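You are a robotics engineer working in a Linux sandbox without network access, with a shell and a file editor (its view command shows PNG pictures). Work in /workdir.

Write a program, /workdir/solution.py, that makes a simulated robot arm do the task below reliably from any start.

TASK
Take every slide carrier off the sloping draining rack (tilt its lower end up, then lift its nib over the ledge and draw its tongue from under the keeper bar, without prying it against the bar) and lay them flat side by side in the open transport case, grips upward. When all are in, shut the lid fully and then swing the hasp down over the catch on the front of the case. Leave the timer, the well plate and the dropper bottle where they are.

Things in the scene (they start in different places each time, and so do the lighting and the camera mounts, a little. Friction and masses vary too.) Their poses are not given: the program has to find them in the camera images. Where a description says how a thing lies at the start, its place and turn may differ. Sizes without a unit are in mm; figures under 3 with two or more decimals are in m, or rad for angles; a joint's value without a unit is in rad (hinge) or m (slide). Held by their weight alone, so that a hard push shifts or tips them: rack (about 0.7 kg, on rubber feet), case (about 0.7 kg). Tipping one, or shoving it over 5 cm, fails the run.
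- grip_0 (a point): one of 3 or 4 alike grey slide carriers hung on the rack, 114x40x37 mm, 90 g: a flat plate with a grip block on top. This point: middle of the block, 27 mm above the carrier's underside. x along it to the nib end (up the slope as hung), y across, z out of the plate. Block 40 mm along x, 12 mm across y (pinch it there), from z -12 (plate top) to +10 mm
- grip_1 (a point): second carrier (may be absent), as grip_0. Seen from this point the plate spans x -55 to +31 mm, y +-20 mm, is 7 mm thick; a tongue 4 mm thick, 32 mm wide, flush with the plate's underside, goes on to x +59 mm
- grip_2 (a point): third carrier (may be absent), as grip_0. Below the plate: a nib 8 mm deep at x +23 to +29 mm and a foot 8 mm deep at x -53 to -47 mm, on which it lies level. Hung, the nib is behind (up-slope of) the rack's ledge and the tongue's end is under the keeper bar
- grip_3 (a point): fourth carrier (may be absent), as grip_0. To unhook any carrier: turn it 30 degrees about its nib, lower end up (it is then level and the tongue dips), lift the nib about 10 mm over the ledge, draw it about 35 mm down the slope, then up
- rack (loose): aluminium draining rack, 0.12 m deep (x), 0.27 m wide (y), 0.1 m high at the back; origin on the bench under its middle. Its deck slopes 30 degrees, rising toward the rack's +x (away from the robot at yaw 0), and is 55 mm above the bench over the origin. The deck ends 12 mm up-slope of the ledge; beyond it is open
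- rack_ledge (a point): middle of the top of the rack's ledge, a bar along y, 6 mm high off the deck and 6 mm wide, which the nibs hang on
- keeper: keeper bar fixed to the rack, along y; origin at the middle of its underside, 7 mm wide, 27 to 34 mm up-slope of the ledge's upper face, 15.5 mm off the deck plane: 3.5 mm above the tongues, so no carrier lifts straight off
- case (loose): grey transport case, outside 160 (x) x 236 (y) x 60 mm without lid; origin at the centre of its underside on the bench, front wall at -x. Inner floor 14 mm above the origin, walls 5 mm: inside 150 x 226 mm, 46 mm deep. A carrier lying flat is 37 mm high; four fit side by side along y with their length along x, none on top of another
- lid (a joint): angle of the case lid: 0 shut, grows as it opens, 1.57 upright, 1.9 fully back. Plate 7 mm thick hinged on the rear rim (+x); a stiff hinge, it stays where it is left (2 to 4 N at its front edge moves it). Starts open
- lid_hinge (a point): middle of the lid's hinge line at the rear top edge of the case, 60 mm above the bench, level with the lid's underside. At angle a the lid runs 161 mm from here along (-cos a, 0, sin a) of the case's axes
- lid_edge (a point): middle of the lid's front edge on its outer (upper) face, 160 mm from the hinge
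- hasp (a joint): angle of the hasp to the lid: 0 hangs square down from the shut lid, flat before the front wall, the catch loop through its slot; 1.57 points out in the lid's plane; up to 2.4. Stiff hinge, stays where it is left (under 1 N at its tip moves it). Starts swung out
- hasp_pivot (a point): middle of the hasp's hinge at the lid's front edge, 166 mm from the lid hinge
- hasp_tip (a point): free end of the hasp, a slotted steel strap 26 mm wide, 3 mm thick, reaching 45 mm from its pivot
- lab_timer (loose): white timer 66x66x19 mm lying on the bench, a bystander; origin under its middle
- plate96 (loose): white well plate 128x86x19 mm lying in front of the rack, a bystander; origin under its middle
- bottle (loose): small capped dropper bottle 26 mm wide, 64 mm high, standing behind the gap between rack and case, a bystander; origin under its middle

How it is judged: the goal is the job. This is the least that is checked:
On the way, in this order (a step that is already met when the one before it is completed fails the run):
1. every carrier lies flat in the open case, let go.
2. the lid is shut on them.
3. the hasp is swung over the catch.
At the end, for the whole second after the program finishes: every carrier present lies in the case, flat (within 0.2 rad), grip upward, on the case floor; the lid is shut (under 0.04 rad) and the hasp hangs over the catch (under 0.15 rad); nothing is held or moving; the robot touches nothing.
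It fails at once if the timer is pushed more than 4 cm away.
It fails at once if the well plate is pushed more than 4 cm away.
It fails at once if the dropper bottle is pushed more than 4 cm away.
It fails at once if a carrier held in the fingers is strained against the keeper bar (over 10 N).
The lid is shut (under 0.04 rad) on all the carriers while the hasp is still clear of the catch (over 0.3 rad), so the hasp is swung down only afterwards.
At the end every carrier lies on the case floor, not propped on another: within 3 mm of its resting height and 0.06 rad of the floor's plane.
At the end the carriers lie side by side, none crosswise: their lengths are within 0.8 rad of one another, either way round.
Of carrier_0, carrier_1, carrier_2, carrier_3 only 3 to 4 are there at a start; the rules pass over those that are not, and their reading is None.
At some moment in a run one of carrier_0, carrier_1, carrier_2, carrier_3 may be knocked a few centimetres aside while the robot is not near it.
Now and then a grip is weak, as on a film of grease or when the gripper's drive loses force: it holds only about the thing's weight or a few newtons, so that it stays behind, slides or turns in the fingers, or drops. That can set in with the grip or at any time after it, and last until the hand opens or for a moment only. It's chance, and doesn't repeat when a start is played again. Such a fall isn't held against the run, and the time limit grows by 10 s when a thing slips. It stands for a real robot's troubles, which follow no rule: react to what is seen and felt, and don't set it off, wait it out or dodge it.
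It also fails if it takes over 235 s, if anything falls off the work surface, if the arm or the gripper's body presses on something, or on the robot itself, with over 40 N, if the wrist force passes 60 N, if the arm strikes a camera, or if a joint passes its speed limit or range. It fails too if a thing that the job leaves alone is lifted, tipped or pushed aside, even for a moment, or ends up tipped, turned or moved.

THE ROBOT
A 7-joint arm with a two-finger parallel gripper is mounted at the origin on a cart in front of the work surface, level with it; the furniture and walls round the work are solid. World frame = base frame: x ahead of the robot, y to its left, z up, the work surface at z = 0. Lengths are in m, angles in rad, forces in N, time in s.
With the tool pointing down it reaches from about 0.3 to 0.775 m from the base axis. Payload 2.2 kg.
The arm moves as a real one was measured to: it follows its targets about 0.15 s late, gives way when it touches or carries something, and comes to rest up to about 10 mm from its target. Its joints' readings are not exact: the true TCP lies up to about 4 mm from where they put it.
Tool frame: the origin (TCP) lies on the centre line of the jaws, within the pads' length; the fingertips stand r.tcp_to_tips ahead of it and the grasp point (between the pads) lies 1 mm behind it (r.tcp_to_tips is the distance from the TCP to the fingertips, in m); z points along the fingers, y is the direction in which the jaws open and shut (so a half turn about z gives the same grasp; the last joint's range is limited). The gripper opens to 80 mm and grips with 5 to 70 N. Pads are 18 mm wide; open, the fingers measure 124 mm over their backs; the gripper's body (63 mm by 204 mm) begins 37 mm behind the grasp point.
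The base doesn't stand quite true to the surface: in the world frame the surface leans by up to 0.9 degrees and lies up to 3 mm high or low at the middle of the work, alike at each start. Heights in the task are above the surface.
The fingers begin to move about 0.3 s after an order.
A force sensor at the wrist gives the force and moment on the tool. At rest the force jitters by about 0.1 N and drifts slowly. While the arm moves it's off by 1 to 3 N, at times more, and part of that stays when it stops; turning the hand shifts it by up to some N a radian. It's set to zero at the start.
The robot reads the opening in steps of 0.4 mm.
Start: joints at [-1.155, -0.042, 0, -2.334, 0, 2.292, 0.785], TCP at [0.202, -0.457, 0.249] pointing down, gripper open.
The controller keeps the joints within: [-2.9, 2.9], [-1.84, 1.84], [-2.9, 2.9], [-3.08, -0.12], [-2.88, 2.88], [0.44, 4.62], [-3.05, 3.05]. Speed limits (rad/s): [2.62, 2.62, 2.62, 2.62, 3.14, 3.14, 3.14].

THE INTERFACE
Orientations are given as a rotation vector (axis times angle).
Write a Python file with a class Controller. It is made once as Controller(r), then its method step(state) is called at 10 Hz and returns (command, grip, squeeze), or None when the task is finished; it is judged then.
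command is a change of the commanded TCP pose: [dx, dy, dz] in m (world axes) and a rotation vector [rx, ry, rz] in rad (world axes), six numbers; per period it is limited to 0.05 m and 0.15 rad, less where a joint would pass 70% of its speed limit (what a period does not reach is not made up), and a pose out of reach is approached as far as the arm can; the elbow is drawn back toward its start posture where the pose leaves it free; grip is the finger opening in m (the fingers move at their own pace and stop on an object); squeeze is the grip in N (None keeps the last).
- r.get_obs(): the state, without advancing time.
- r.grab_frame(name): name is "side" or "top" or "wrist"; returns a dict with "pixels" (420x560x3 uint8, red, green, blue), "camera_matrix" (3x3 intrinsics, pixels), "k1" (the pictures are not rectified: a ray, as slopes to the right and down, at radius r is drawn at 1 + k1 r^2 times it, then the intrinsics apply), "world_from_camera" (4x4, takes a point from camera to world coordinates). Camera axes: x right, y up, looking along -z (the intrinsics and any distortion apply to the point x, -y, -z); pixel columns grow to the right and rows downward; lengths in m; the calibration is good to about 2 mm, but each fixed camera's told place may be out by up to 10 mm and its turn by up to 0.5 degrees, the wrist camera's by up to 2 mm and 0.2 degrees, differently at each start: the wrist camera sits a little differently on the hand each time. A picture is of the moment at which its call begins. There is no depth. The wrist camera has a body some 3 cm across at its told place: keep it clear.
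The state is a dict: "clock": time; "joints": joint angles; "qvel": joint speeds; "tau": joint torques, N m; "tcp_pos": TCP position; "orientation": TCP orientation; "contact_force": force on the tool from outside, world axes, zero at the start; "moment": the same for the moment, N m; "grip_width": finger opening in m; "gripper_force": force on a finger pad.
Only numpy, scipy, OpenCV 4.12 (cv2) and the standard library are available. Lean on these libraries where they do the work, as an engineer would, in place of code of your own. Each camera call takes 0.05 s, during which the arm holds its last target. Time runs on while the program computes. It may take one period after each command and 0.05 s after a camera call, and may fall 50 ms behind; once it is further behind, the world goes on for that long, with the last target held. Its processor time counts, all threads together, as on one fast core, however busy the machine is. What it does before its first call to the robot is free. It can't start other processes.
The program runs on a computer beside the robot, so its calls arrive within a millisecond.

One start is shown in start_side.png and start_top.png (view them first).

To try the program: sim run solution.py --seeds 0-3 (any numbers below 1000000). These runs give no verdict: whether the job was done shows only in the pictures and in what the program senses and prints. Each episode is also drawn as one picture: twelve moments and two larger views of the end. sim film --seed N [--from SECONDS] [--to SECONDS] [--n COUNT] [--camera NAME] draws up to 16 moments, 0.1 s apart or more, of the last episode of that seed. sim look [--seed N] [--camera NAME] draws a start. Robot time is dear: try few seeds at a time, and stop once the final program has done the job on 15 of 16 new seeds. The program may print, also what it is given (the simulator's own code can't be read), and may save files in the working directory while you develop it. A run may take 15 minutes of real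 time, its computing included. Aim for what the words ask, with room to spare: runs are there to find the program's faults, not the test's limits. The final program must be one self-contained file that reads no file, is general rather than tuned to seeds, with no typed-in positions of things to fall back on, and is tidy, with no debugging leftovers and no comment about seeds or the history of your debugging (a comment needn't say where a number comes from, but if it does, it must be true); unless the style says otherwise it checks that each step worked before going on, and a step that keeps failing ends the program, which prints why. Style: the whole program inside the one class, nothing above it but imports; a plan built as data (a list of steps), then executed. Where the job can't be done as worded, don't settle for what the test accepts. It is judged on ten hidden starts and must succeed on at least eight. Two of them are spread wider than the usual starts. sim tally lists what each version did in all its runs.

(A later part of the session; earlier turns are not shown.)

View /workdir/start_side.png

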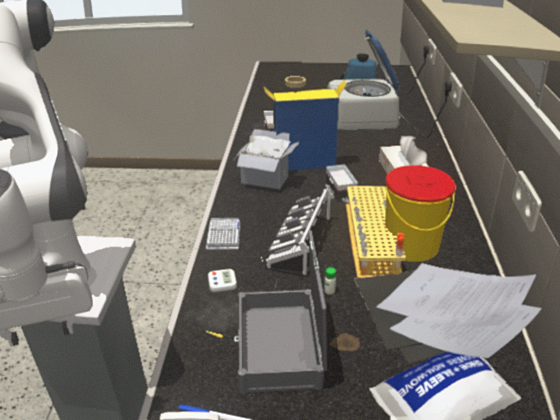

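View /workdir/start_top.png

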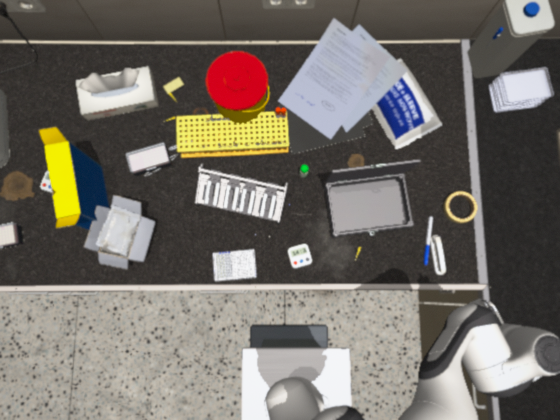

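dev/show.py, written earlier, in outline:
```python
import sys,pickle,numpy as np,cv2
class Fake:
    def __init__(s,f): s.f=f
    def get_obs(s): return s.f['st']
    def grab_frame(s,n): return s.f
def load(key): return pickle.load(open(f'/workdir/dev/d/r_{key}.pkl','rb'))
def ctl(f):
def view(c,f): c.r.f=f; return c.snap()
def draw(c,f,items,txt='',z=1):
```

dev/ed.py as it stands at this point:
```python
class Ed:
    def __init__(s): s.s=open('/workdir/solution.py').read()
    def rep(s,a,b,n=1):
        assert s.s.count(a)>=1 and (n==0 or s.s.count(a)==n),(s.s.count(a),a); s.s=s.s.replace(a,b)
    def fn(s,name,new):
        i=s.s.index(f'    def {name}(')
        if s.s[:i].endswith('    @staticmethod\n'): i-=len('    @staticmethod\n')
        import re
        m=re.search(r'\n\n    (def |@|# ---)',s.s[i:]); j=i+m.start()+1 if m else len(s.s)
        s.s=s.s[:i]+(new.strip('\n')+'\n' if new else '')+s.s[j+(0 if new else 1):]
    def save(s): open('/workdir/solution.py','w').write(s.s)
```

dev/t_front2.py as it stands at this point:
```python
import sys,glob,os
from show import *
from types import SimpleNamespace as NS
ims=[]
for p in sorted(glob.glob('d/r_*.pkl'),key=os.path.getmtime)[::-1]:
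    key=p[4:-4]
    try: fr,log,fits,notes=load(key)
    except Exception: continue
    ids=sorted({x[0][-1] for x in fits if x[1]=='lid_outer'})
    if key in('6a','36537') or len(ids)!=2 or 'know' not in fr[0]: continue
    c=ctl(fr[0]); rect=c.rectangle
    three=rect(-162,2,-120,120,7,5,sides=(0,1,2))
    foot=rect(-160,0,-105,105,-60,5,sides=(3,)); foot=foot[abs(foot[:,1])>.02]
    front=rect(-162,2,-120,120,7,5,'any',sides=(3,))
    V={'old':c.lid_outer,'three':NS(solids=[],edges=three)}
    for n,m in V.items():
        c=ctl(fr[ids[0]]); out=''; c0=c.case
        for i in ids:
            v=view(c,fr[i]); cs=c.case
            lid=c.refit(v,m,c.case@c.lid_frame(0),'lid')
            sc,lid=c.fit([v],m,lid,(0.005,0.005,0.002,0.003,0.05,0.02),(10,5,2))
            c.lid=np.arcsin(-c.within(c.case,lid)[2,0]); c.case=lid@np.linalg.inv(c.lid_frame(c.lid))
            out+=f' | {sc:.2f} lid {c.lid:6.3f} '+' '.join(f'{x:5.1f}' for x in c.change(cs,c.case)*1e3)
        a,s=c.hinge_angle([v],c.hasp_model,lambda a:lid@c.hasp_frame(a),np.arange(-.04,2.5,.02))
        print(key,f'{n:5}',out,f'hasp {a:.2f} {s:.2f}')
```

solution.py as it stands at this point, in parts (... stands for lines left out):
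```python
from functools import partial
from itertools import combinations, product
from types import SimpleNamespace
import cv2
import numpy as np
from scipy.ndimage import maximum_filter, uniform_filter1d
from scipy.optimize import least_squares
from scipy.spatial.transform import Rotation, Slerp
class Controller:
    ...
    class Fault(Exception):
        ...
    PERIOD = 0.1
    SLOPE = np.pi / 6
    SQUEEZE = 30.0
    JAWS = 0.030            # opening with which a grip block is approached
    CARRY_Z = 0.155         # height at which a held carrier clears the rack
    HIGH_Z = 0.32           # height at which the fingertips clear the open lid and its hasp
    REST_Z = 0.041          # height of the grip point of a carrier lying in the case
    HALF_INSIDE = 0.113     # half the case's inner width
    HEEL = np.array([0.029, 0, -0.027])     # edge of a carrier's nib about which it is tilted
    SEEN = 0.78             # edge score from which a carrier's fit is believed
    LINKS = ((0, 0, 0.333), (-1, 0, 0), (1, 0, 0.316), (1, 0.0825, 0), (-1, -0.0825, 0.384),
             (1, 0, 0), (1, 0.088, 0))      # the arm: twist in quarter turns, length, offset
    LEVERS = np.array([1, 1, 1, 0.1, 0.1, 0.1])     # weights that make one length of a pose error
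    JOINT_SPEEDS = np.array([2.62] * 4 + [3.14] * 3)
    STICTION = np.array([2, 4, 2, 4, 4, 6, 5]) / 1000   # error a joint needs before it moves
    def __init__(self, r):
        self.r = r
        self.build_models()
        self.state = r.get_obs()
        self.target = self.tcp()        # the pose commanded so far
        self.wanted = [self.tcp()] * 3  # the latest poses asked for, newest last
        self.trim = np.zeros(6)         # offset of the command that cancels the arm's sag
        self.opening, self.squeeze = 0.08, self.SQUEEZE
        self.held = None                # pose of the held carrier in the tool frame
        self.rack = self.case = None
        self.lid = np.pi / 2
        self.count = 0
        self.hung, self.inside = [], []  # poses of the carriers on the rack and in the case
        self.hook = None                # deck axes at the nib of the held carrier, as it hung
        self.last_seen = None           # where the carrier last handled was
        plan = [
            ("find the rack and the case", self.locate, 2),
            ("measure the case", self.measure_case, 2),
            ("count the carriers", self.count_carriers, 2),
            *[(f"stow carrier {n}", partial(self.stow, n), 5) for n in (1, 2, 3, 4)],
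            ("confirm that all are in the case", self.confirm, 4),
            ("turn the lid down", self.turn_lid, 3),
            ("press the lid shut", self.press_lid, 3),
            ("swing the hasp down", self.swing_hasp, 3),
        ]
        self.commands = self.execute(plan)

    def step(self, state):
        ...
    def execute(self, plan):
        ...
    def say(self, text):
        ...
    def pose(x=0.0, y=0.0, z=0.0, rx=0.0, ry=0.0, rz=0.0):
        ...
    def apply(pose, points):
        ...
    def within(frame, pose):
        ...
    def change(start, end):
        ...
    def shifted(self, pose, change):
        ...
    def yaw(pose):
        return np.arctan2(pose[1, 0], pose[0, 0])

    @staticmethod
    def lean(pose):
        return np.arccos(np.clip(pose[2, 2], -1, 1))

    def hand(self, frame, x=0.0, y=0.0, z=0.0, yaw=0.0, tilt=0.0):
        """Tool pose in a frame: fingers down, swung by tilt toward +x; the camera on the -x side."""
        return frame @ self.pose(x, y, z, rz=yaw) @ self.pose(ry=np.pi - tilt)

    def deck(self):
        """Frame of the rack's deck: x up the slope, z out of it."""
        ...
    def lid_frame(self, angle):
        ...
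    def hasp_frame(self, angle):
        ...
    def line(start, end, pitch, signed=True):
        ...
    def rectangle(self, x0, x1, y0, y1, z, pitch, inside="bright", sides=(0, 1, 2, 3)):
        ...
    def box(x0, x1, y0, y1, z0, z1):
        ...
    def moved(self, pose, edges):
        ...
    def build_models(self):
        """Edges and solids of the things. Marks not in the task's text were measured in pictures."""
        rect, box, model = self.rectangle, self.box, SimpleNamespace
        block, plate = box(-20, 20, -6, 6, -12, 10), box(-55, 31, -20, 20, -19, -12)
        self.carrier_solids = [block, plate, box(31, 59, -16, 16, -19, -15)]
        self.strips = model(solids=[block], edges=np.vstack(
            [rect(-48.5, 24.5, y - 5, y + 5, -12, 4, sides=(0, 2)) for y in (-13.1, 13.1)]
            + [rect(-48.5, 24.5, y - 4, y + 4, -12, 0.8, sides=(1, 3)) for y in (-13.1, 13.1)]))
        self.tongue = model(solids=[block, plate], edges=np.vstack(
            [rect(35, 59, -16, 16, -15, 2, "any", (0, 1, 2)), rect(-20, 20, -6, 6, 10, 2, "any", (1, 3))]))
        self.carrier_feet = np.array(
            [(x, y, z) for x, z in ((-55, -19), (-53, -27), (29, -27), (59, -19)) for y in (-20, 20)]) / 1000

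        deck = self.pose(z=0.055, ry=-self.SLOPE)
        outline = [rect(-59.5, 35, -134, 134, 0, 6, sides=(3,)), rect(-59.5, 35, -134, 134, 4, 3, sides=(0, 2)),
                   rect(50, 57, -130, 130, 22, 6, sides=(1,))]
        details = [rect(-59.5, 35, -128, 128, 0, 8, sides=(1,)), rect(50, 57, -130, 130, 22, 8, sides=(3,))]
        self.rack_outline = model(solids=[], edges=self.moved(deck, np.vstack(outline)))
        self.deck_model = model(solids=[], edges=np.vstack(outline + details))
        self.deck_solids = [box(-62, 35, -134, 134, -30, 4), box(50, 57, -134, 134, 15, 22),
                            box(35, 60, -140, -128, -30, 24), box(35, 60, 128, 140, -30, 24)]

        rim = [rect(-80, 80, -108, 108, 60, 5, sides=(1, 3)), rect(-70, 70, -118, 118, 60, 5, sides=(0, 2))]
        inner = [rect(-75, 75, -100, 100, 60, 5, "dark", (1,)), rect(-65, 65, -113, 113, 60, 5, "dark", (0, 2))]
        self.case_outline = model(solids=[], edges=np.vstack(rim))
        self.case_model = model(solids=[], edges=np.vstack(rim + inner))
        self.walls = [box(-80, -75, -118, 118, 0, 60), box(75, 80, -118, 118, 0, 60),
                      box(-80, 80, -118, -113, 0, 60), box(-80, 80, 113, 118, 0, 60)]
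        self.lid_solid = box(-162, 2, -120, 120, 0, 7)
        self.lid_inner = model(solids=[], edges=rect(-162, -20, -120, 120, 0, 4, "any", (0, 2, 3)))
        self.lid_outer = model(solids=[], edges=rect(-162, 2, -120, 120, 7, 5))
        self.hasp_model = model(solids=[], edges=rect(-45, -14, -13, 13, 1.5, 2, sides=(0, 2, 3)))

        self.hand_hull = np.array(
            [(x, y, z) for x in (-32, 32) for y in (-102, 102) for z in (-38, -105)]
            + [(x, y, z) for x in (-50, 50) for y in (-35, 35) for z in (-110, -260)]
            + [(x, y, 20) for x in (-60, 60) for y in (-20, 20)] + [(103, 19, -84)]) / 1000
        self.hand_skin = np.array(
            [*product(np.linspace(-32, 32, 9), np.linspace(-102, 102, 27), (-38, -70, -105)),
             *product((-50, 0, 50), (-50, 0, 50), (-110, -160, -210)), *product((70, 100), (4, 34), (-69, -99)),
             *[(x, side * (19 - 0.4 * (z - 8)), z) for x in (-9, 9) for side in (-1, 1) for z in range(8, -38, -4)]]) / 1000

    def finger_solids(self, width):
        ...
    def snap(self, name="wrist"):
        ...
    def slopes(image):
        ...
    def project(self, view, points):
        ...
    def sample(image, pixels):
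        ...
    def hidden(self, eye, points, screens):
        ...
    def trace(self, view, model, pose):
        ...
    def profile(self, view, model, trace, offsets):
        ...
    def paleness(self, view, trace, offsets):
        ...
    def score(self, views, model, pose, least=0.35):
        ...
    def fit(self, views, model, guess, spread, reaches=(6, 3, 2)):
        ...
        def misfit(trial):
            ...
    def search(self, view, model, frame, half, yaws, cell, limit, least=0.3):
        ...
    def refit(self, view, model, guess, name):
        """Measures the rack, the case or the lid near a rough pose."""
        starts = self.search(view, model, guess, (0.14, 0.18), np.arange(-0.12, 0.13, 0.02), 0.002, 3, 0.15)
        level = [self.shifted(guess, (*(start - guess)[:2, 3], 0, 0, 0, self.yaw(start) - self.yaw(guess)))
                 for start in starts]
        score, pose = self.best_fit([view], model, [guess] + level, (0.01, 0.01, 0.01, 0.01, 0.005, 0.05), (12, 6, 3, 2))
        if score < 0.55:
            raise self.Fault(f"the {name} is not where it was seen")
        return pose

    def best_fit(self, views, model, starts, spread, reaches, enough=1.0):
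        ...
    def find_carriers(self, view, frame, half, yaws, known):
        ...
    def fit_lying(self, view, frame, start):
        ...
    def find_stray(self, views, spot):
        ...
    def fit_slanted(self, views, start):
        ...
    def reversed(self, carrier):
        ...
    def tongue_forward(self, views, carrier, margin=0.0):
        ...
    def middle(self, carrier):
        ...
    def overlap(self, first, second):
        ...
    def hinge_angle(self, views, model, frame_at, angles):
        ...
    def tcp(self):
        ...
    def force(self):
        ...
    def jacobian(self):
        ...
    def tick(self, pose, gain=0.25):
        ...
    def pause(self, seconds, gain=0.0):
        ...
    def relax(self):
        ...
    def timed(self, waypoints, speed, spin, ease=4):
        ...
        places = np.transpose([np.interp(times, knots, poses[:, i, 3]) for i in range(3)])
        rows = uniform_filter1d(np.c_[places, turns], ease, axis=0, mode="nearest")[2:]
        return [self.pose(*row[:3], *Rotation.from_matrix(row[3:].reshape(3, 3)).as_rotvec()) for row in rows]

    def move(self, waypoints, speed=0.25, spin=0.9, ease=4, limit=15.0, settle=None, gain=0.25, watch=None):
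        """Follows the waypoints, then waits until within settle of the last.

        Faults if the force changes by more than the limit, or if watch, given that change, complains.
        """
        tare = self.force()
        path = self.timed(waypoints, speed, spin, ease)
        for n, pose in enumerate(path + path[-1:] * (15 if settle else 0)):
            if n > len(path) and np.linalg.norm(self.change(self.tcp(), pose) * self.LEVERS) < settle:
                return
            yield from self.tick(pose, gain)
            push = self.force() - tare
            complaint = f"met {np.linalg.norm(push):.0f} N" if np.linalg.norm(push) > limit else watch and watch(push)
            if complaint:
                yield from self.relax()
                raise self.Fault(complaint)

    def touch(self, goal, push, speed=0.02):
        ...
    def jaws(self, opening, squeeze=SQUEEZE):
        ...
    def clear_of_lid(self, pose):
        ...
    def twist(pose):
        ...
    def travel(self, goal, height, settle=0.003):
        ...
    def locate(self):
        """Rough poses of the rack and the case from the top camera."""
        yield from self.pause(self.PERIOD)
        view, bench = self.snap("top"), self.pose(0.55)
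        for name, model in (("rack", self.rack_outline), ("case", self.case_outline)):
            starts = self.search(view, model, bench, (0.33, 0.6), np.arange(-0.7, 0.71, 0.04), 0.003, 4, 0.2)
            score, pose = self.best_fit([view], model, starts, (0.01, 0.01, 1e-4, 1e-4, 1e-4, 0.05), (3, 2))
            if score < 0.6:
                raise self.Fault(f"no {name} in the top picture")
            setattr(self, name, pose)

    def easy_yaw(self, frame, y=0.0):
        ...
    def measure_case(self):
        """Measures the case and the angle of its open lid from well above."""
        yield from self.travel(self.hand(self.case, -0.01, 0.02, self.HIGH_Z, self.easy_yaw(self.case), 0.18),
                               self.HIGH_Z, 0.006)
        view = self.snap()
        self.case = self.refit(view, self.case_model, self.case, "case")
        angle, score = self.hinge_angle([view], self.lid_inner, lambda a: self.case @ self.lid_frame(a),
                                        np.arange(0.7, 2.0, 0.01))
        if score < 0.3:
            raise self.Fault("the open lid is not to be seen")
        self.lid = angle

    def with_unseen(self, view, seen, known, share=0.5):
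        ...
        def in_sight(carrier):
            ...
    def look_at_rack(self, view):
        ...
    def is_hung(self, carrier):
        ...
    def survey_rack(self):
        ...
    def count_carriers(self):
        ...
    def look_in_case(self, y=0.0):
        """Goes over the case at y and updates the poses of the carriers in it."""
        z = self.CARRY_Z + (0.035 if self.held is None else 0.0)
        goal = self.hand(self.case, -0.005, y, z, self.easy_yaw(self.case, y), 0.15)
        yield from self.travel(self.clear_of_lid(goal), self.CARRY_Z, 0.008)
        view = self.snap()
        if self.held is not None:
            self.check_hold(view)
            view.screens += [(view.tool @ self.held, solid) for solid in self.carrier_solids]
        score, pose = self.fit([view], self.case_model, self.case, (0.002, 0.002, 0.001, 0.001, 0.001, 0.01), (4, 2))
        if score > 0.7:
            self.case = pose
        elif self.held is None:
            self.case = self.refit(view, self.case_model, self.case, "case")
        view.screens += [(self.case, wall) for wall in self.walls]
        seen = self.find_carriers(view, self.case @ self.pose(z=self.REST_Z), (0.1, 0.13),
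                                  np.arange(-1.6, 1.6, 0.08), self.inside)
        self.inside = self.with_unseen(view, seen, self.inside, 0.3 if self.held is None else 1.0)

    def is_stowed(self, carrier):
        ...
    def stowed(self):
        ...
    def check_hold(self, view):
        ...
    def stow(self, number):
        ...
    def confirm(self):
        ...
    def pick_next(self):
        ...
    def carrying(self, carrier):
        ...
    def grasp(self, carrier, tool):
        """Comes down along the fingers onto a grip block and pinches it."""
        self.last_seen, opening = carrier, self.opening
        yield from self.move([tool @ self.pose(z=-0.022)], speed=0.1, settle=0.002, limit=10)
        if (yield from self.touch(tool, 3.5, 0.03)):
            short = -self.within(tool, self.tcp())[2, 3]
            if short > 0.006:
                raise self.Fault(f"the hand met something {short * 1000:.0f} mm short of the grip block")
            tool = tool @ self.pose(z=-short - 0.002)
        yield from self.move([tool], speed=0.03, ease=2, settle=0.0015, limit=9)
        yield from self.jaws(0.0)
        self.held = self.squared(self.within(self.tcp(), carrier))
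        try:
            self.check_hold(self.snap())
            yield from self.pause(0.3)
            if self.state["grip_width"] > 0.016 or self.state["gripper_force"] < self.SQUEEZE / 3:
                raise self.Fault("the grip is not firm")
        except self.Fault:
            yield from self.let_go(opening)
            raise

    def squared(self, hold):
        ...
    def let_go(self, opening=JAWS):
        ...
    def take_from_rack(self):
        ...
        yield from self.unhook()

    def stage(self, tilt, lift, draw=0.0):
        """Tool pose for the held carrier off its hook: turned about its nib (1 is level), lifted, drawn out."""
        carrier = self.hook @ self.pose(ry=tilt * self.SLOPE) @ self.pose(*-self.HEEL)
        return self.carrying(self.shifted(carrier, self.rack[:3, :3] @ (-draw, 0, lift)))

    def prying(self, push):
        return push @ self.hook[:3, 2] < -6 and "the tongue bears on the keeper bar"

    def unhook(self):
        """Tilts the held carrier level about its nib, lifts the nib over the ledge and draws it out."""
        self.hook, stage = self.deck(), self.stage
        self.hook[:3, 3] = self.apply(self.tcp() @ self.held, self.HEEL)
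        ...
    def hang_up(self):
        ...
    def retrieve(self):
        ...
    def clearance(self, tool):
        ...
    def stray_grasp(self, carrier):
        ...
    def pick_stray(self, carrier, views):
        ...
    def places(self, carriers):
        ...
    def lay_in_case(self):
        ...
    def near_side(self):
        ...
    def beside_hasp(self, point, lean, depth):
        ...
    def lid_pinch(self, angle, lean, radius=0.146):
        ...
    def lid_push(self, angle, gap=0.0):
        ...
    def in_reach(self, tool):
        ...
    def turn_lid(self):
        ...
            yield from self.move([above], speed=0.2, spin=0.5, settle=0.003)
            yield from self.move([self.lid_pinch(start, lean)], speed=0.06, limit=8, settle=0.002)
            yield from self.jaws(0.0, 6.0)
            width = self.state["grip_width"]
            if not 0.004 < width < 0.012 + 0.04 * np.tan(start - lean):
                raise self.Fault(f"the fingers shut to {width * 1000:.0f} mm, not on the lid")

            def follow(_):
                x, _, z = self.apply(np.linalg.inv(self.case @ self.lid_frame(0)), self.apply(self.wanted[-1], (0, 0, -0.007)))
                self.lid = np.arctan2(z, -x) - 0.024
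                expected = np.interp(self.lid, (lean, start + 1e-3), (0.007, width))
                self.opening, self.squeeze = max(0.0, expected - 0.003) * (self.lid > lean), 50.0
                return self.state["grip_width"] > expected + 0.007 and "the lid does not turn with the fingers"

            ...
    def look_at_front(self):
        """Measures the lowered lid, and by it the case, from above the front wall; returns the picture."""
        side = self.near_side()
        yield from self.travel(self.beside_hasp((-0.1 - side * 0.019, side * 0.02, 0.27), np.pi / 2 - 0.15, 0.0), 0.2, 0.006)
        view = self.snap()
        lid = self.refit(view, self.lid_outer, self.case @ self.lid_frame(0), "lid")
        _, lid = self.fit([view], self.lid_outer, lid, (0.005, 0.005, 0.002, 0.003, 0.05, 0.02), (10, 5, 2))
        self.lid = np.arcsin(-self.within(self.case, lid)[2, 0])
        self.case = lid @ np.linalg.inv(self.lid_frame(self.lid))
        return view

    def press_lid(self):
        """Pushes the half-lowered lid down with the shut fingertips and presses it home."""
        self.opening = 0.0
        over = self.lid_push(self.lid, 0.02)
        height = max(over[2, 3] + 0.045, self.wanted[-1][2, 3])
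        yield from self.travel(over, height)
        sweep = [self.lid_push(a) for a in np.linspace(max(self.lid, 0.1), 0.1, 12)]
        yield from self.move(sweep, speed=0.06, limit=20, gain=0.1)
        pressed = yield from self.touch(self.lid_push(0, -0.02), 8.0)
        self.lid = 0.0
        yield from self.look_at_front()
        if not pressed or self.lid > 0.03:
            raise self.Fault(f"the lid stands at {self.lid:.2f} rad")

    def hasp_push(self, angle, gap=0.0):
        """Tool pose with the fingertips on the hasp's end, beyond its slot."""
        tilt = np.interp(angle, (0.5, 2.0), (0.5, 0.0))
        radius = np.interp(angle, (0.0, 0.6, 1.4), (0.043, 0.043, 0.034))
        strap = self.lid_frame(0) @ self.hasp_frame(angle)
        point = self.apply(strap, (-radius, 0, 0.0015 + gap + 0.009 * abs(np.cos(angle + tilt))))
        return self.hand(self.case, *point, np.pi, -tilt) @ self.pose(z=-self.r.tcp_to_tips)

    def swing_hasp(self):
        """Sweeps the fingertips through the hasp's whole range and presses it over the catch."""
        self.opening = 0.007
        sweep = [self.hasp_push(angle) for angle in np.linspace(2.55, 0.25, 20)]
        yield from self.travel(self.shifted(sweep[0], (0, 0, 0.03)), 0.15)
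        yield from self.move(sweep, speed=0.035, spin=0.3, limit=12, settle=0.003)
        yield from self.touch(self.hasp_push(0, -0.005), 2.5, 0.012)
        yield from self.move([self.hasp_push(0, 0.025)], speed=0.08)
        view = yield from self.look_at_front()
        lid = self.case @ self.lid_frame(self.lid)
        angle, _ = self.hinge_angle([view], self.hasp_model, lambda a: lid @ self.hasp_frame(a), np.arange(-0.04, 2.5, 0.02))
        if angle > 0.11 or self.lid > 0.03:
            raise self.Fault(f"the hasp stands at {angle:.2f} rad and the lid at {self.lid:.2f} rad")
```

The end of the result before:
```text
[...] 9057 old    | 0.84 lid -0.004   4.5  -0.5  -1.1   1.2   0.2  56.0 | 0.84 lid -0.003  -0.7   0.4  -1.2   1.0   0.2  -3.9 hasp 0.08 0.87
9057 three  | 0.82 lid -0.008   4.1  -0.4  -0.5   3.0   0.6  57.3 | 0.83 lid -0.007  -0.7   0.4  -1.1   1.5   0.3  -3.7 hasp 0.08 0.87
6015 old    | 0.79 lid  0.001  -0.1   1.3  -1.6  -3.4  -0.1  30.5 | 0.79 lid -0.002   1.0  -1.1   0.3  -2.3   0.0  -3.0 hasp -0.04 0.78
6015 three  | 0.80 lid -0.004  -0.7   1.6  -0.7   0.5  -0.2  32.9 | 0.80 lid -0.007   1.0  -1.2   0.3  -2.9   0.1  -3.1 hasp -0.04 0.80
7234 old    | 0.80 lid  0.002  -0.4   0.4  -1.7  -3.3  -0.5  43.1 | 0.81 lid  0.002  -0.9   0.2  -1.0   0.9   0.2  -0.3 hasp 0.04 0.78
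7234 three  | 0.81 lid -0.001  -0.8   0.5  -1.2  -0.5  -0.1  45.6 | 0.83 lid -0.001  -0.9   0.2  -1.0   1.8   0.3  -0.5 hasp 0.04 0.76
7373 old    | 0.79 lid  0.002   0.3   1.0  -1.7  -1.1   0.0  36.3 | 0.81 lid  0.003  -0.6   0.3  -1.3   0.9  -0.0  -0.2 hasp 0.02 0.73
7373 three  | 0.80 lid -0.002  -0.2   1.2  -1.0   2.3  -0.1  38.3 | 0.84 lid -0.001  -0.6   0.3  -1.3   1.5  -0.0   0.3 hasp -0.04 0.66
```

```bash
cd /workdir/dev; cat > t_lean.py <<'E'
from show import *
for key in '4542 9054 5092 7919 7766 9057 6015 7234 7373'.split():
    fr,log,fits,notes=load(key)
    cs=[f['know']['case'] for f in fr[2:]]
    print(key,' | '.join(f"{c[0,2]*1e3:5.1f} {c[1,2]*1e3:5.1f} z{c[2,3]*1e3:4.1f}" for c in (cs[0],cs[len(cs)//3],cs[2*len(cs)//3],cs[-2],cs[-1])), ' rack', fr[-1]['know']['rack'][:2,2]*1e3, fr[-1]['know']['rack'][2,3]*1e3)
E
python3 t_lean.py
```

```text
4542  -1.9   0.4 z 1.4 |  -1.9   0.0 z 1.7 |  -2.2  -0.4 z 1.6 |  -2.6  -0.4 z 1.6 |  -2.6  -0.9 z 0.2  rack [-0.912 -2.971] -2.0873260951019614
9054  -6.5 -15.2 z 2.5 |  -7.3 -15.4 z 2.1 |  -7.7 -15.5 z 1.4 | -13.9 -45.3 z 2.5 | -11.8 -54.9 z 5.7  rack [-3.086  4.229] -2.200378927949963
5092  -4.1   2.4 z-0.8 |  -4.0   1.9 z-0.7 |  -4.0   1.9 z-0.7 |  -4.1   2.0 z-0.6 |  -4.1  -1.5 z-2.2  rack [-6.911  3.454] -3.1201452481660548
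7919  -3.1  -0.1 z 2.3 |  -3.6  -0.2 z 2.3 |  -4.4  -0.5 z 2.3 |  -5.5  -0.8 z 2.3 |  -3.9  -8.1 z 3.2  rack [-8.234  8.872] -1.7175147446076289
7766  -2.8  -2.5 z 1.5 |  -4.2  -2.5 z 1.6 |  -6.1  -2.5 z 1.5 |  -7.2  -2.4 z 1.6 |  -7.3  -3.3 z 0.5  rack [-0.688 -4.611] -2.089814338098524
9057  -2.1  -1.6 z 0.6 |  -3.5  -1.7 z 0.6 |  -6.3  -1.6 z 0.5 |  -6.4  -1.0 z 0.4 |  -4.5 -10.0 z 6.2  rack [ 0.093 -2.404] -1.003672128371616
6015  -4.1  -5.3 z 0.7 |  -4.1  -5.3 z 0.7 | -11.1  -4.7 z 0.5 | -12.0  -5.0 z 0.5 | -12.1 -10.0 z 6.1  rack [-3.492 -8.163] -0.4883958542765063
7234  -4.4  -0.5 z 0.5 |  -7.2  -1.2 z 0.1 | -11.0  -2.5 z-0.0 | -12.4  -2.3 z-0.1 | -11.5  -8.1 z 5.2  rack [-1.849 -7.057] -1.2046732005209644
7373  -1.9   1.6 z 3.2 |  -5.1   1.2 z 3.1 |  -9.2   0.7 z 2.9 | -10.0  -0.4 z 2.9 | -10.1  -7.4 z 8.3  rack [-1.662 -6.85 ] -0.14562370928537793
```

```bash
cd /workdir/dev; cat > t_case.py <<'E'
from show import *
key=sys.argv[1]
fr,log,fits,notes=load(key); c=ctl(fr[0]); ims=[]
for i in sorted({x[0][-1] for x in fits if x[1]=='case_model'}):
    F=[x for x in fits if x[1]=='case_model' and x[0][-1]==i]
    p=fr[i+1]['know']['case']
    print(i,round(fr[i]['st']['clock']),[round(x[2],2) for x in F],(p[:3,3]*1e3).round(1),(p[:2,2]*1e3).round(1),round(c.yaw(p),3),fr[i]['know']['held'] is not None)
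    ims.append(draw(c,fr[i],[('case_model',max(x[2] for x in F),p)],str(i)))
sheet([ims[int(k)] for k in sys.argv[2:]],2) if sys.argv[2:] else 0
E
python3 t_case.py 7919; python3 t_case.py 9054 0 1 6 8
```

View /workdir/m.png

```text
1 6 [np.float64(0.46), np.float64(0.78), np.float64(0.42), np.float64(0.79)] [ 568.6 -203.9    2.3] [-3.1 -0.1] 0.146 False
7 26 [np.float64(0.67)] [ 568.6 -203.9    2.3] [-3.1 -0.1] 0.146 True
8 34 [np.float64(0.8)] [ 568.8 -204.     2.3] [-3.6 -0.2] 0.146 False
13 51 [np.float64(0.82)] [ 569.8 -203.9    2.4] [-4.1 -0.5] 0.157 True
14 60 [np.float64(0.81)] [ 569.9 -204.     2.3] [-4.4 -0.5] 0.157 False
19 77 [np.float64(0.77)] [ 570.1 -204.1    2.5] [-4.8 -0.7] 0.159 True
20 86 [np.float64(0.81)] [ 570.  -203.9    2.2] [-5.1 -0.8] 0.158 False
22 90 [np.float64(0.81)] [ 570.  -203.8    2.3] [-5.5 -0.8] 0.157 False
1 6 [np.float64(0.79), np.float64(0.79), np.float64(0.52), np.float64(0.43)] [ 519.  -238.8    2.5] [ -6.5 -15.2] 0.175 False
7 26 [np.float64(0.75)] [ 516.5 -237.8    5.2] [ -6.8 -15.2] 0.173 True
8 35 [np.float64(0.74)] [ 518.6 -239.1    2.1] [ -7.3 -15.4] 0.173 False
13 52 [np.float64(0.65)] [ 518.6 -239.1    2.1] [ -7.3 -15.4] 0.173 True
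14 61 [np.float64(0.76)] [ 519.2 -239.9    1.4] [ -7.7 -15.5] 0.175 False
19 79 [np.float64(0.65)] [ 519.2 -239.9    1.4] [ -7.7 -15.5] 0.175 True
20 86 [np.float64(0.71)] [ 518.7 -240.     1.4] [ -8.1 -15.8] 0.174 False
25 105 [np.float64(0.59)] [ 518.7 -240.     1.4] [ -8.1 -15.8] 0.174 True
26 113 [np.float64(0.63), np.float64(0.68), np.float64(0.68), np.float64(0.46), np.float64(0.45)] [ 518.5 -239.8    2.1] [-12.1 -34.7] 0.176 False
27 114 [np.float64(0.65), np.float64(0.69), np.float64(0.69), np.float64(0.45), np.float64(0.45)] [ 518.2 -240.1    2.5] [-13.9 -45.3] 0.177 False
```

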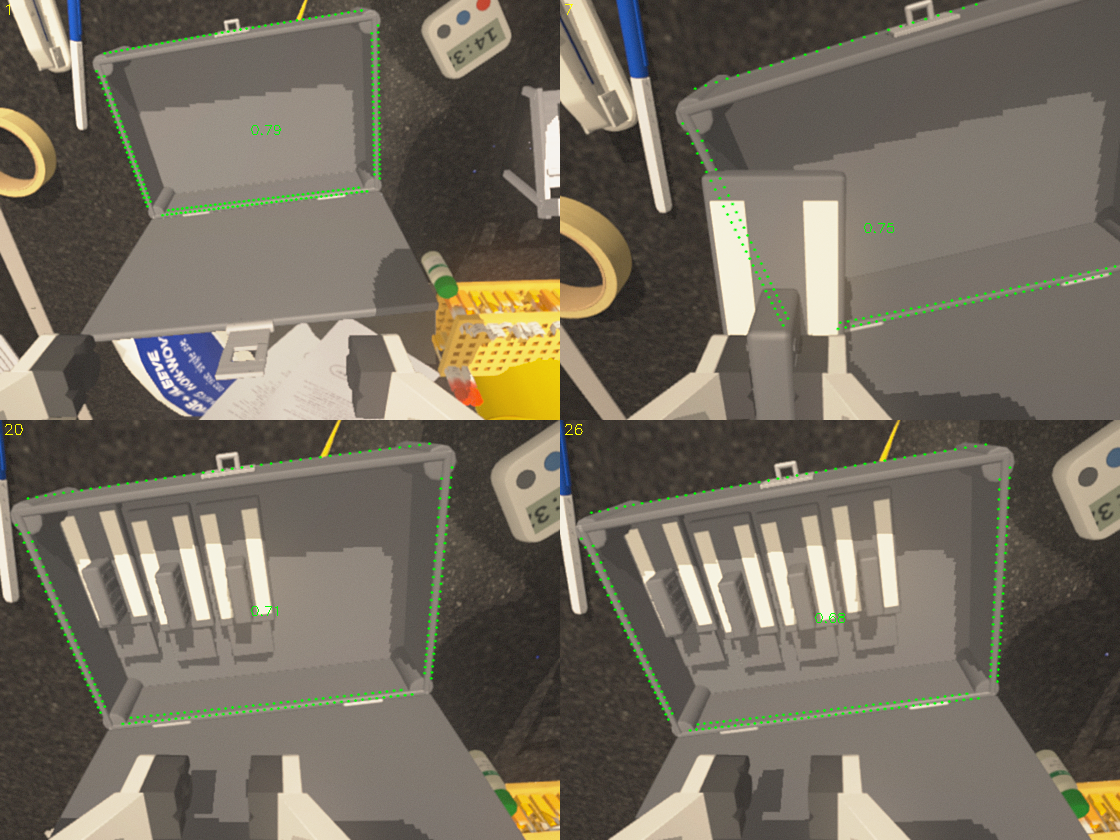

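```bash
cd /workdir/dev; python3 - <<'E'
from ed import Ed
e=Ed()
e.rep('''    def hand(self, frame''','''    def levelled(self, pose):
        return self.pose(*pose[:3, 3], rz=self.yaw(pose))

    def hand(self, frame''')
e.rep("(0.01, 0.01, 0.01, 0.01, 0.005, 0.05), (12, 6, 3, 2))\n        if score < 0.55","(0.01, 0.01, 0.01, 0.003, 0.003, 0.05), (12, 6, 3, 2))\n        if score < 0.55")
e.rep('''self.case = self.refit(view, self.case_model, self.case, "case")''','''self.case = self.refit(view, self.case_model, self.levelled(self.case), "case")''',2)
e.rep('''self.fit([view], self.case_model, self.case, (0.002, 0.002, 0.001, 0.001, 0.001, 0.01), (4, 2))
        if score > 0.7:''','''self.fit([view], self.case_model, self.levelled(self.case),
                               (0.002, 0.002, 0.001, 0.001, 0.001, 0.01), (4, 2))
        if score > 0.6:''')
e.rep('''        self.lid_outer = model(solids=[], edges=rect(-162, 2, -120, 120, 7, 5))''',
'''        # The shut lid's front edge is left out: the lit front wall below it can look the same.
        self.lid_outer = model(solids=[], edges=rect(-162, 2, -120, 120, 7, 5, sides=(0, 1, 2)))''')
e.rep('''        lid = self.refit(view, self.lid_outer, self.case @ self.lid_frame(0), "lid")
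        _, lid = self.fit([view], self.lid_outer, lid, (0.005, 0.005, 0.002, 0.003, 0.05, 0.02), (10, 5, 2))
        self.lid = np.arcsin(-self.within(self.case, lid)[2, 0])''','''        lid = self.refit(view, self.lid_outer, self.levelled(self.case) @ self.lid_frame(0), "lid")
        _, lid = self.fit([view], self.lid_outer, self.levelled(lid), (0.005, 0.005, 0.002, 0.002, 0.05, 0.02), (10, 5, 2))
        self.lid = np.arcsin(-lid[2, 0])''')
e.rep("(0.043, 0.043, 0.034)","(0.048, 0.045, 0.034)")
e.rep('''        yield from self.touch(self.hasp_push(0, -0.005), 2.5, 0.012)
''','''        yield from self.touch(self.hasp_push(0, -0.01), 4.0, 0.012)
''')
e.rep('''        self.last_seen = None           #''','''        self.unloaded = np.zeros(3)     # wrist force just before the fingers last shut
        self.last_seen = None           #''')
e.rep('''        yield from self.jaws(0.0)
        self.held = self.squared''','''        self.unloaded = self.force()
        yield from self.jaws(0.0)
        self.held = self.squared''')
e.rep('''    def prying(self, push):
        return push @ self.hook[:3, 2] < -6 and''','''    def prying(self):
        return (self.force() - self.unloaded) @ self.hook[:3, 2] < -6 and''')
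e.rep("or if watch, given that change, complains.","or if watch returns a complaint.")
e.rep('''            push = self.force() - tare
            complaint = f"met {np.linalg.norm(push):.0f} N" if np.linalg.norm(push) > limit else watch and watch(push)''','''            push = np.linalg.norm(self.force() - tare)
            complaint = f"met {push:.0f} N" if push > limit else watch and watch()''')
e.rep("def follow(_):","def follow():")
e.save()
E
cat > t_front3.py <<'E'
import sys,glob,os
from show import *
def drain(g):
    try:
        while True: next(g)
    except StopIteration as s: return s.value
for key in '4542 9054 5092 7919 7766 9057 6015 7234 7373'.split():
    fr,log,fits,notes=load(key)
    ids=sorted({x[0][-1] for x in fits if x[1]=='lid_outer'})
    c=ctl(fr[ids[0]]); out=''; c.travel=lambda *a:iter(())
    for i in ids:
        c.r.f=fr[i]; cs=c.case; v=drain(c.look_at_front()); lid=c.case@c.lid_frame(c.lid)
        out+=f' | {c.score([v],c.lid_outer,lid):.2f} lid {c.lid:6.3f} '+' '.join(f'{x:5.1f}' for x in np.r_[c.change(cs,c.case)[:3],c.case[1,2]]*1e3)
    a,s=c.hinge_angle([v],c.hasp_model,lambda a:lid@c.hasp_frame(a),np.arange(-.04,2.5,.02))
    print(key,out,f'hasp {a:.2f} {s:.2f}')
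    # prying margin
    worst=[]
    L=[l[0] for l in log]; d=c.deck()[:3,2]
    for k in range(6,len(L)):
        if log[k][3]==0 and log[k-1][3]==0.03 and L[k]['tcp_pos'][2]<.11:
            F=np.array([(np.array(s['contact_force'])-L[k-1]['contact_force'])@d for s in L[k:k+75] if s['grip_width']<.013]); worst.append((round(F.min(),1),round(F.max(),1)))
    print('    ',*[(float(a),float(b)) for a,b in worst])
E
python3 t_front3.py
```

```text
4542  | 0.80 lid -0.011   0.7  -0.5  -1.1   0.1 | 0.80 lid -0.009  -0.6   0.2  -1.5  -0.1 hasp 0.08 0.80
     (-1.1, 7.2) (-0.7, -0.4) (-1.1, 8.3) (-0.4, 0.2) (-1.5, 6.3) (-2.1, 8.1)
9054  | 0.81 lid -0.014   2.6   1.1  -1.9  -0.3 | 0.79 lid -0.011  -0.5   0.3  -1.7  -0.2 hasp 0.14 0.94
     (-1.7, 1.1) (-2.4, 8.8) (-1.4, 7.7) (-1.7, -0.1)
5092  | 0.81 lid -0.010  -3.1   1.3  -1.2  -0.2 | 0.84 lid -0.008  -1.0  -0.1  -1.4  -0.3 hasp -0.04 0.79
     (-2.5, 1.1) (-2.7, -0.3) (-0.9, 9.1) (-2.3, 0.1)
7919  | 0.85 lid -0.010  -3.2   2.8  -0.4  -0.1 | 0.85 lid -0.010  -0.6   0.0  -1.4   0.1 hasp 0.02 0.80
     (-1.3, 1.8) (-1.9, 3.1) (-2.1, -0.3)
7766  | 0.79 lid -0.009  -1.7  -0.4  -1.1  -0.4 | 0.80 lid -0.008  -0.8  -0.2  -1.3  -0.6 hasp -0.04 0.84
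     (-1.1, 7.5) (-1.2, 2.0) (-1.4, 1.0) (-1.7, 6.5)
9057  | 0.84 lid -0.013   4.0  -0.6  -0.4  -0.3 | 0.84 lid -0.012  -0.6   0.4  -1.3  -0.4 hasp 0.08 0.87
     (-1.1, 9.2) (-1.5, 5.5) (-1.8, 0.7) (-1.7, -0.1)
6015  | 0.81 lid -0.013  -0.8   1.3  -0.6  -0.5 | 0.80 lid -0.016   0.8  -1.0   0.7  -0.2 hasp -0.04 0.79
     (-1.7, 0.9) (-1.3, 1.4) (-2.1, 2.0)
7234  | 0.81 lid -0.013  -1.5   0.4  -0.3   0.1 | 0.84 lid -0.011  -0.7   0.1  -1.2  -0.1 hasp 0.04 0.78
     (-1.9, 7.6) (-1.7, 0.3) (-0.9, 7.3)
7373  | 0.81 lid -0.010  -0.5   1.0  -0.7  -0.4 | 0.84 lid -0.008  -0.5   0.2  -1.5  -0.3 hasp 0.02 0.73
     (-2.9, 0.7) (-2.0, 8.0) (-1.7, 6.4)
```

```bash
cd /workdir/dev; cat t_top2.py; cat room.py drop.py
```

```text
from show import *
f0=pickle.load(open('d/p1_36537.pkl','rb'))[0][0]; rows=[]
for i in range(100,164):
    f=dict(f0); f['pixels']=cv2.imread(f'd/top_{i}.png')[:,:,::-1].copy(); c=ctl(f)
    fs=[]; of=c.fit
    def fit(v,m,*a): 
        o=of(v,m,*a); fs.append(o[0]); return o
    c.fit=fit; list(c.locate()); v=c.snap()
    a,sc=c.hinge_angle([v],c.lid_inner,lambda a:c.case@c.lid_frame(a),np.arange(1.1,2.0,.02))
    rows.append([i,*c.rack[:2,3],c.yaw(c.rack),*c.case[:2,3],c.yaw(c.case),a,max(fs[:4]),max(fs[4:]),np.arctan2(c.case[1,3]-.08,c.case[0,3])-c.yaw(c.case),c.rack[1,3]-c.case[1,3]-.252])
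rows=np.array(rows); print(rows.min(0)); print(rows.max(0))
for j in range(1,12): o=np.argsort(rows[:,j]); print(j,[(int(rows[k,0]),round(float(rows[k,j]),2)) for k in (*o[:3],*o[-3:])])
import numpy as np, importlib.util
spec=importlib.util.spec_from_file_location('w','/workdir/dev/wrap.py'); w=importlib.util.module_from_spec(spec); spec.loader.exec_module(w)
class Controller(w.Controller):
    """Lays the third carrier badly on purpose and overlooks it until the fourth is in the hand."""
    mode=0
    def places(s,c):
        if s.mode==0 and len(c)==2 and s.held is not None: return [.03]
        if s.mode==0 and len(c)==3:
            if s.held is None: return [.06]
            s.mode=1
        return super().places(c)
    def pick_stray(s,c,v):
        s.say(f'  re-pick {s.within(s.case,c)[:3,3]}'); yield from super().pick_stray(c,v)
import numpy as np, importlib.util
spec=importlib.util.spec_from_file_location('w','/workdir/dev/wrap.py'); w=importlib.util.module_from_spec(spec); spec.loader.exec_module(w)
class Controller(w.Controller):
    """Drops chosen carriers on purpose, to exercise the recovery."""
    t0=None; n=0; until=-1; rng=None
    def turn_lid(s): raise SystemExit_()
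    def stage(s,tilt,lift,draw=0):
        if draw==.018:
            if s.rng is None: s.rng=np.random.default_rng(int(abs(s.r.frames[0]['world_from_camera'][0,3])*1e7))
            s.n+=1
            if s.n<=4: s.t0=s.state['clock']+s.rng.uniform(2.6,5.5); s.td=s.state['clock']
        return super().stage(tilt,lift,draw)
    def find_stray(s,v,spot):
        r=super().find_stray(v,spot); o=[r]*(r is not None); s.say(f'  strays at {spot}: '+' | '.join(f'{c[:3,3]} yaw {s.yaw(c):.2f} lean {s.lean(c):.2f} sc {s.score(v,s.strips,c):.2f} tg {s.score(v,s.tongue,c,.7):.2f}/{s.score(v,s.tongue,s.reversed(c),.7):.2f}' for c in o)); return r
    def step(s,st):
        try: o=super().step(st)
        except SystemExit_: return None
        if s.t0 and st['clock']>s.t0: s.t0=None; s.until=st['clock']+.35; s.say(f"  DROP {st['clock']-s.td:.1f} s after draw")
        if o and st['clock']<s.until: o=(o[0],.016,o[2])
        return o
class SystemExit_(Exception): pass
```

```bash
cd /workdir/dev; cat > t_top3.py <<'E'
from show import *
f0=pickle.load(open('d/p1_36537.pkl','rb'))[0][0]; rows=[]
for i in range(100,164):
    f=dict(f0); f['pixels']=cv2.imread(f'd/top_{i}.png')[:,:,::-1].copy(); c=ctl(f)
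    fs=[]; of=c.fit
    def fit(v,m,*a):
        o=of(v,m,*a); fs.append(o); return o
    c.fit=fit; list(c.locate()); r=[i]
    for F,p in ((fs[:4],c.rack),(fs[4:],c.case)):
        far=max([(s,*q[:2,3]) for s,q in F if np.linalg.norm(q[:2,3]-p[:2,3])>.04],default=(0,0,0))
        r+=[max(s for s,_ in F),*far]
    rows.append(r)
rows=np.array(rows)
for j in (1,5):
    print(rows[np.argsort(rows[:,j]-rows[:,j+1])[:8]][:,[0,j,j+1,j+2,j+3]])
E
python3 t_top3.py
```

```text
[[129.      0.97    0.825   0.811   0.251]
 [116.      0.966   0.818   0.814   0.266]
 [109.      0.966   0.804   0.801   0.241]
 [124.      0.961   0.794   0.792   0.22 ]
 [163.      0.944   0.775   0.802   0.237]
 [107.      0.951   0.779   0.806   0.23 ]
 [115.      0.963   0.788   0.809   0.242]
 [118.      0.959   0.784   0.811   0.241]]
[[111.      0.731   0.58    0.562  -0.244]
 [148.      0.937   0.753   0.426  -0.184]
 [151.      0.698   0.49    0.592   0.115]
 [106.      0.825   0.588   0.631   0.132]
 [163.      0.919   0.672   0.583   0.154]
 [102.      0.858   0.566   0.59    0.098]
 [142.      0.944   0.638   0.397  -0.144]
 [117.      0.92    0.608   0.631  -0.178]]
```

```bash
cd /workdir/dev; python3 - <<'E'
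from ed import Ed
e=Ed()
e.rep('''            if score < 0.6:
                raise self.Fault(f"no {name}''','''            if score < 0.5:
                raise self.Fault(f"no {name}''')
e.rep("self.lid > 0.03","self.lid > 0.02",2)
e.save()
E
sed -i 's/return \[.03\]/return [.04]/' room.py; cd ..; sim run dev/wrap.py --seeds 111,134,139,159 2>&1 | grep -v "weak force 1[0-9]"; sim run dev/room.py --seeds 2
```

```text
seed 111: ran (149.87 s, 5.88 s of it while the program computed)
  peaks (forces smoothed over 0.04 s; joint_speed as a share of its limit): {'wrist_N': 14.26, 'joint_speed': 0.7}
  printed:
    [  0.1 s] find the rack and the case: done
    [  6.2 s]   lid_inner 1.56 score 0.88
    [  6.2 s] measure the case: done
    [  8.8 s] 4 carriers on the rack
    [  8.8 s] count the carriers: done
    [ 35.0 s] stow carrier 1: done
    [ 52.4 s]   carrier moved 15 mm at [ 0.52  -0.334  0.042] yaw 0.16
    [ 61.0 s] stow carrier 2: done
    [ 87.2 s] stow carrier 3: done
    [114.4 s] stow carrier 4: done
    [115.3 s] confirm that all are in the case: done
    [125.7 s] turn the lid down: done
    [134.5 s]   lid -0.011 case moved [ 3.453 -0.189 -0.38   0.149  0.401 59.276]
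    [134.5 s] press the lid shut: done
    [148.4 s]   lid -0.011 case moved [ 0.276  0.246 -1.478  0.174  0.041  0.944]
    [148.4 s]   hasp_model 0.04 score 0.76
    [148.4 s] swing the hasp down: done
    key 9054
seed 134: ran (133.02 s, 5.27 s of it while the program computed)
  peaks (forces smoothed over 0.04 s; joint_speed as a share of its limit): {'wrist_N': 20.41, 'joint_speed': 0.7}
  printed:
    [  0.1 s] find the rack and the case: done
    [  6.7 s]   lid_inner 1.74 score 0.86
    [  6.7 s] measure the case: done
    [  9.0 s] 3 carriers on the rack
    [  9.0 s] count the carriers: done
    [ 34.8 s] stow carrier 1: done
    [ 61.5 s] stow carrier 2: done
    [ 88.3 s] stow carrier 3: done
    [ 88.3 s] stow carrier 4: done
    [ 93.5 s] confirm that all are in the case: done
    [105.8 s] turn the lid down: done
    [112.5 s] press the lid shut: try 1 failed: met 16 N
    [112.9 s] press the lid shut: try 2 failed: met 25 N
    [117.4 s]   lid -0.008 case moved [-2.397  4.323 -0.754 -0.43   0.686 54.637]
    [117.4 s] press the lid shut: done
    [131.5 s]   lid -0.008 case moved [-0.21  -0.727 -1.019  0.125  0.014  0.339]
    [131.5 s]   hasp_model -0.02 score 0.79
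    [131.5 s] swing the hasp down: done
    key 5572
seed 139: ran (142.57 s, 6.27 s of it while the program computed)
  peaks (forces smoothed over 0.04 s; joint_speed as a share of its limit): {'wrist_N': 12.56, 'joint_speed': 0.7}
  printed:
    [  0.1 s] find the rack and the case: done
    [  6.3 s]   lid_inner 1.67 score 0.82
    [  6.3 s] measure the case: done
    [  8.5 s] 4 carriers on the rack
    [  8.5 s] count the carriers: done
    [ 33.0 s] stow carrier 1: done
    [ 58.0 s] stow carrier 2: done
    [ 67.8 s]   weak force 8.6 w 12.1
    [ 83.0 s] stow carrier 3: done
    [108.3 s] stow carrier 4: done
    [109.1 s] confirm that all are in the case: done
    [121.0 s] turn the lid down: done
    [128.7 s]   lid -0.012 case moved [-0.018  0.676 -0.988  0.107  0.908 23.519]
    [128.7 s] press the lid shut: done
    [141.1 s]   lid -0.013 case moved [-0.776 -0.088 -1.393  0.228 -0.016  1.16 ]
    [141.1 s]   hasp_model -0.02 score 0.79
    [141.1 s] swing the hasp down: done
    key 3886
seed 159: ran (173.91 s, 7.46 s of it while the program computed)
  peaks (forces smoothed over 0.04 s; joint_speed as a share of its limit): {'wrist_N': 14.31, 'joint_speed': 0.71}
  printed:
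    [  0.1 s] find the rack and the case: done
    [  6.7 s]   lid_inner 1.52 score 0.84
    [  6.7 s] measure the case: done
    [  8.9 s] 4 carriers on the rack
    [  8.9 s] count the carriers: done
    [ 33.3 s] stow carrier 1: done
    [ 36.8 s]   lost sight: 3 -> 2
    [ 42.9 s]   weak force 6.1 w 12.1
    [ 52.7 s] stow carrier 2: try 1 failed: the grip is failing on the rack
    [ 82.0 s] stow carrier 2: done
    [108.8 s] stow carrier 3: done
    [133.8 s] stow carrier 4: done
    [134.7 s] confirm that all are in the case: done
    [145.3 s] turn the lid down: done
    [153.0 s] press the lid shut: try 1 failed: met 15 N
    [158.1 s]   lid -0.013 case moved [-1.341  3.455 -1.208  0.166  0.731 41.106]
    [158.1 s] press the lid shut: done
    [172.5 s]   lid -0.010 case moved [-0.824 -0.128 -1.35   0.036  0.007 -0.686]
    [172.5 s]   hasp_model -0.04 score 0.72
    [172.5 s] swing the hasp down: done
    key 7725
seed 111 drawn, picture: /workdir/pics/film_26_111.png
seed 134 drawn, picture: /workdir/pics/film_26_134.png
seed 139 drawn, picture: /workdir/pics/film_26_139.png
seed 159 drawn, picture: /workdir/pics/film_26_159.png
4 run
seed 2: ran (212.37 s, 8.22 s of it while the program computed)
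  peaks (forces smoothed over 0.04 s; joint_speed as a share of its limit): {'wrist_N': 11.82, 'joint_speed': 0.7}
  printed:
    [  0.1 s] find the rack and the case: done
    [  6.0 s]   lid_inner 1.58 score 0.77
    [  6.0 s] measure the case: done
    [  8.4 s] 4 carriers on the rack
    [  8.4 s] count the carriers: done
    [ 31.6 s] stow carrier 1: done
    [ 55.2 s] stow carrier 2: done
    [ 63.1 s]   weak force 2.3 w 12.1
    [ 65.1 s] stow carrier 3: try 1 failed: the grip is not firm
    [ 89.9 s] stow carrier 3: done
    [120.7 s] stow carrier 4: try 1 failed: there is no room in the case
    [120.7 s]   re-pick [-0.008  0.041  0.041]
    [146.7 s]   weak force 12.9 w 12.1
    [147.9 s]   weak force 12.9 w 12.1
    [149.0 s]   weak force 12.9 w 11.7
    [149.7 s] stow carrier 4: try 2 failed: the carrier slipped out of the fingers
    [178.3 s] stow carrier 4: done
    [179.2 s] confirm that all are in the case: done
    [189.9 s] turn the lid down: done
    [197.7 s]   lid -0.010 case moved [ 0.957 -2.205 -1.303  0.267  0.558 45.052]
    [197.7 s] press the lid shut: done
    [210.8 s]   lid -0.008 case moved [ 6.459 -0.899 -1.158  0.174 -0.021 -0.459]
    [210.8 s]   hasp_model -0.04 score 0.80
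    [210.8 s] swing the hasp down: done
    key 7766
seed 2 drawn, picture: /workdir/pics/film_27_2.png
1 run
```

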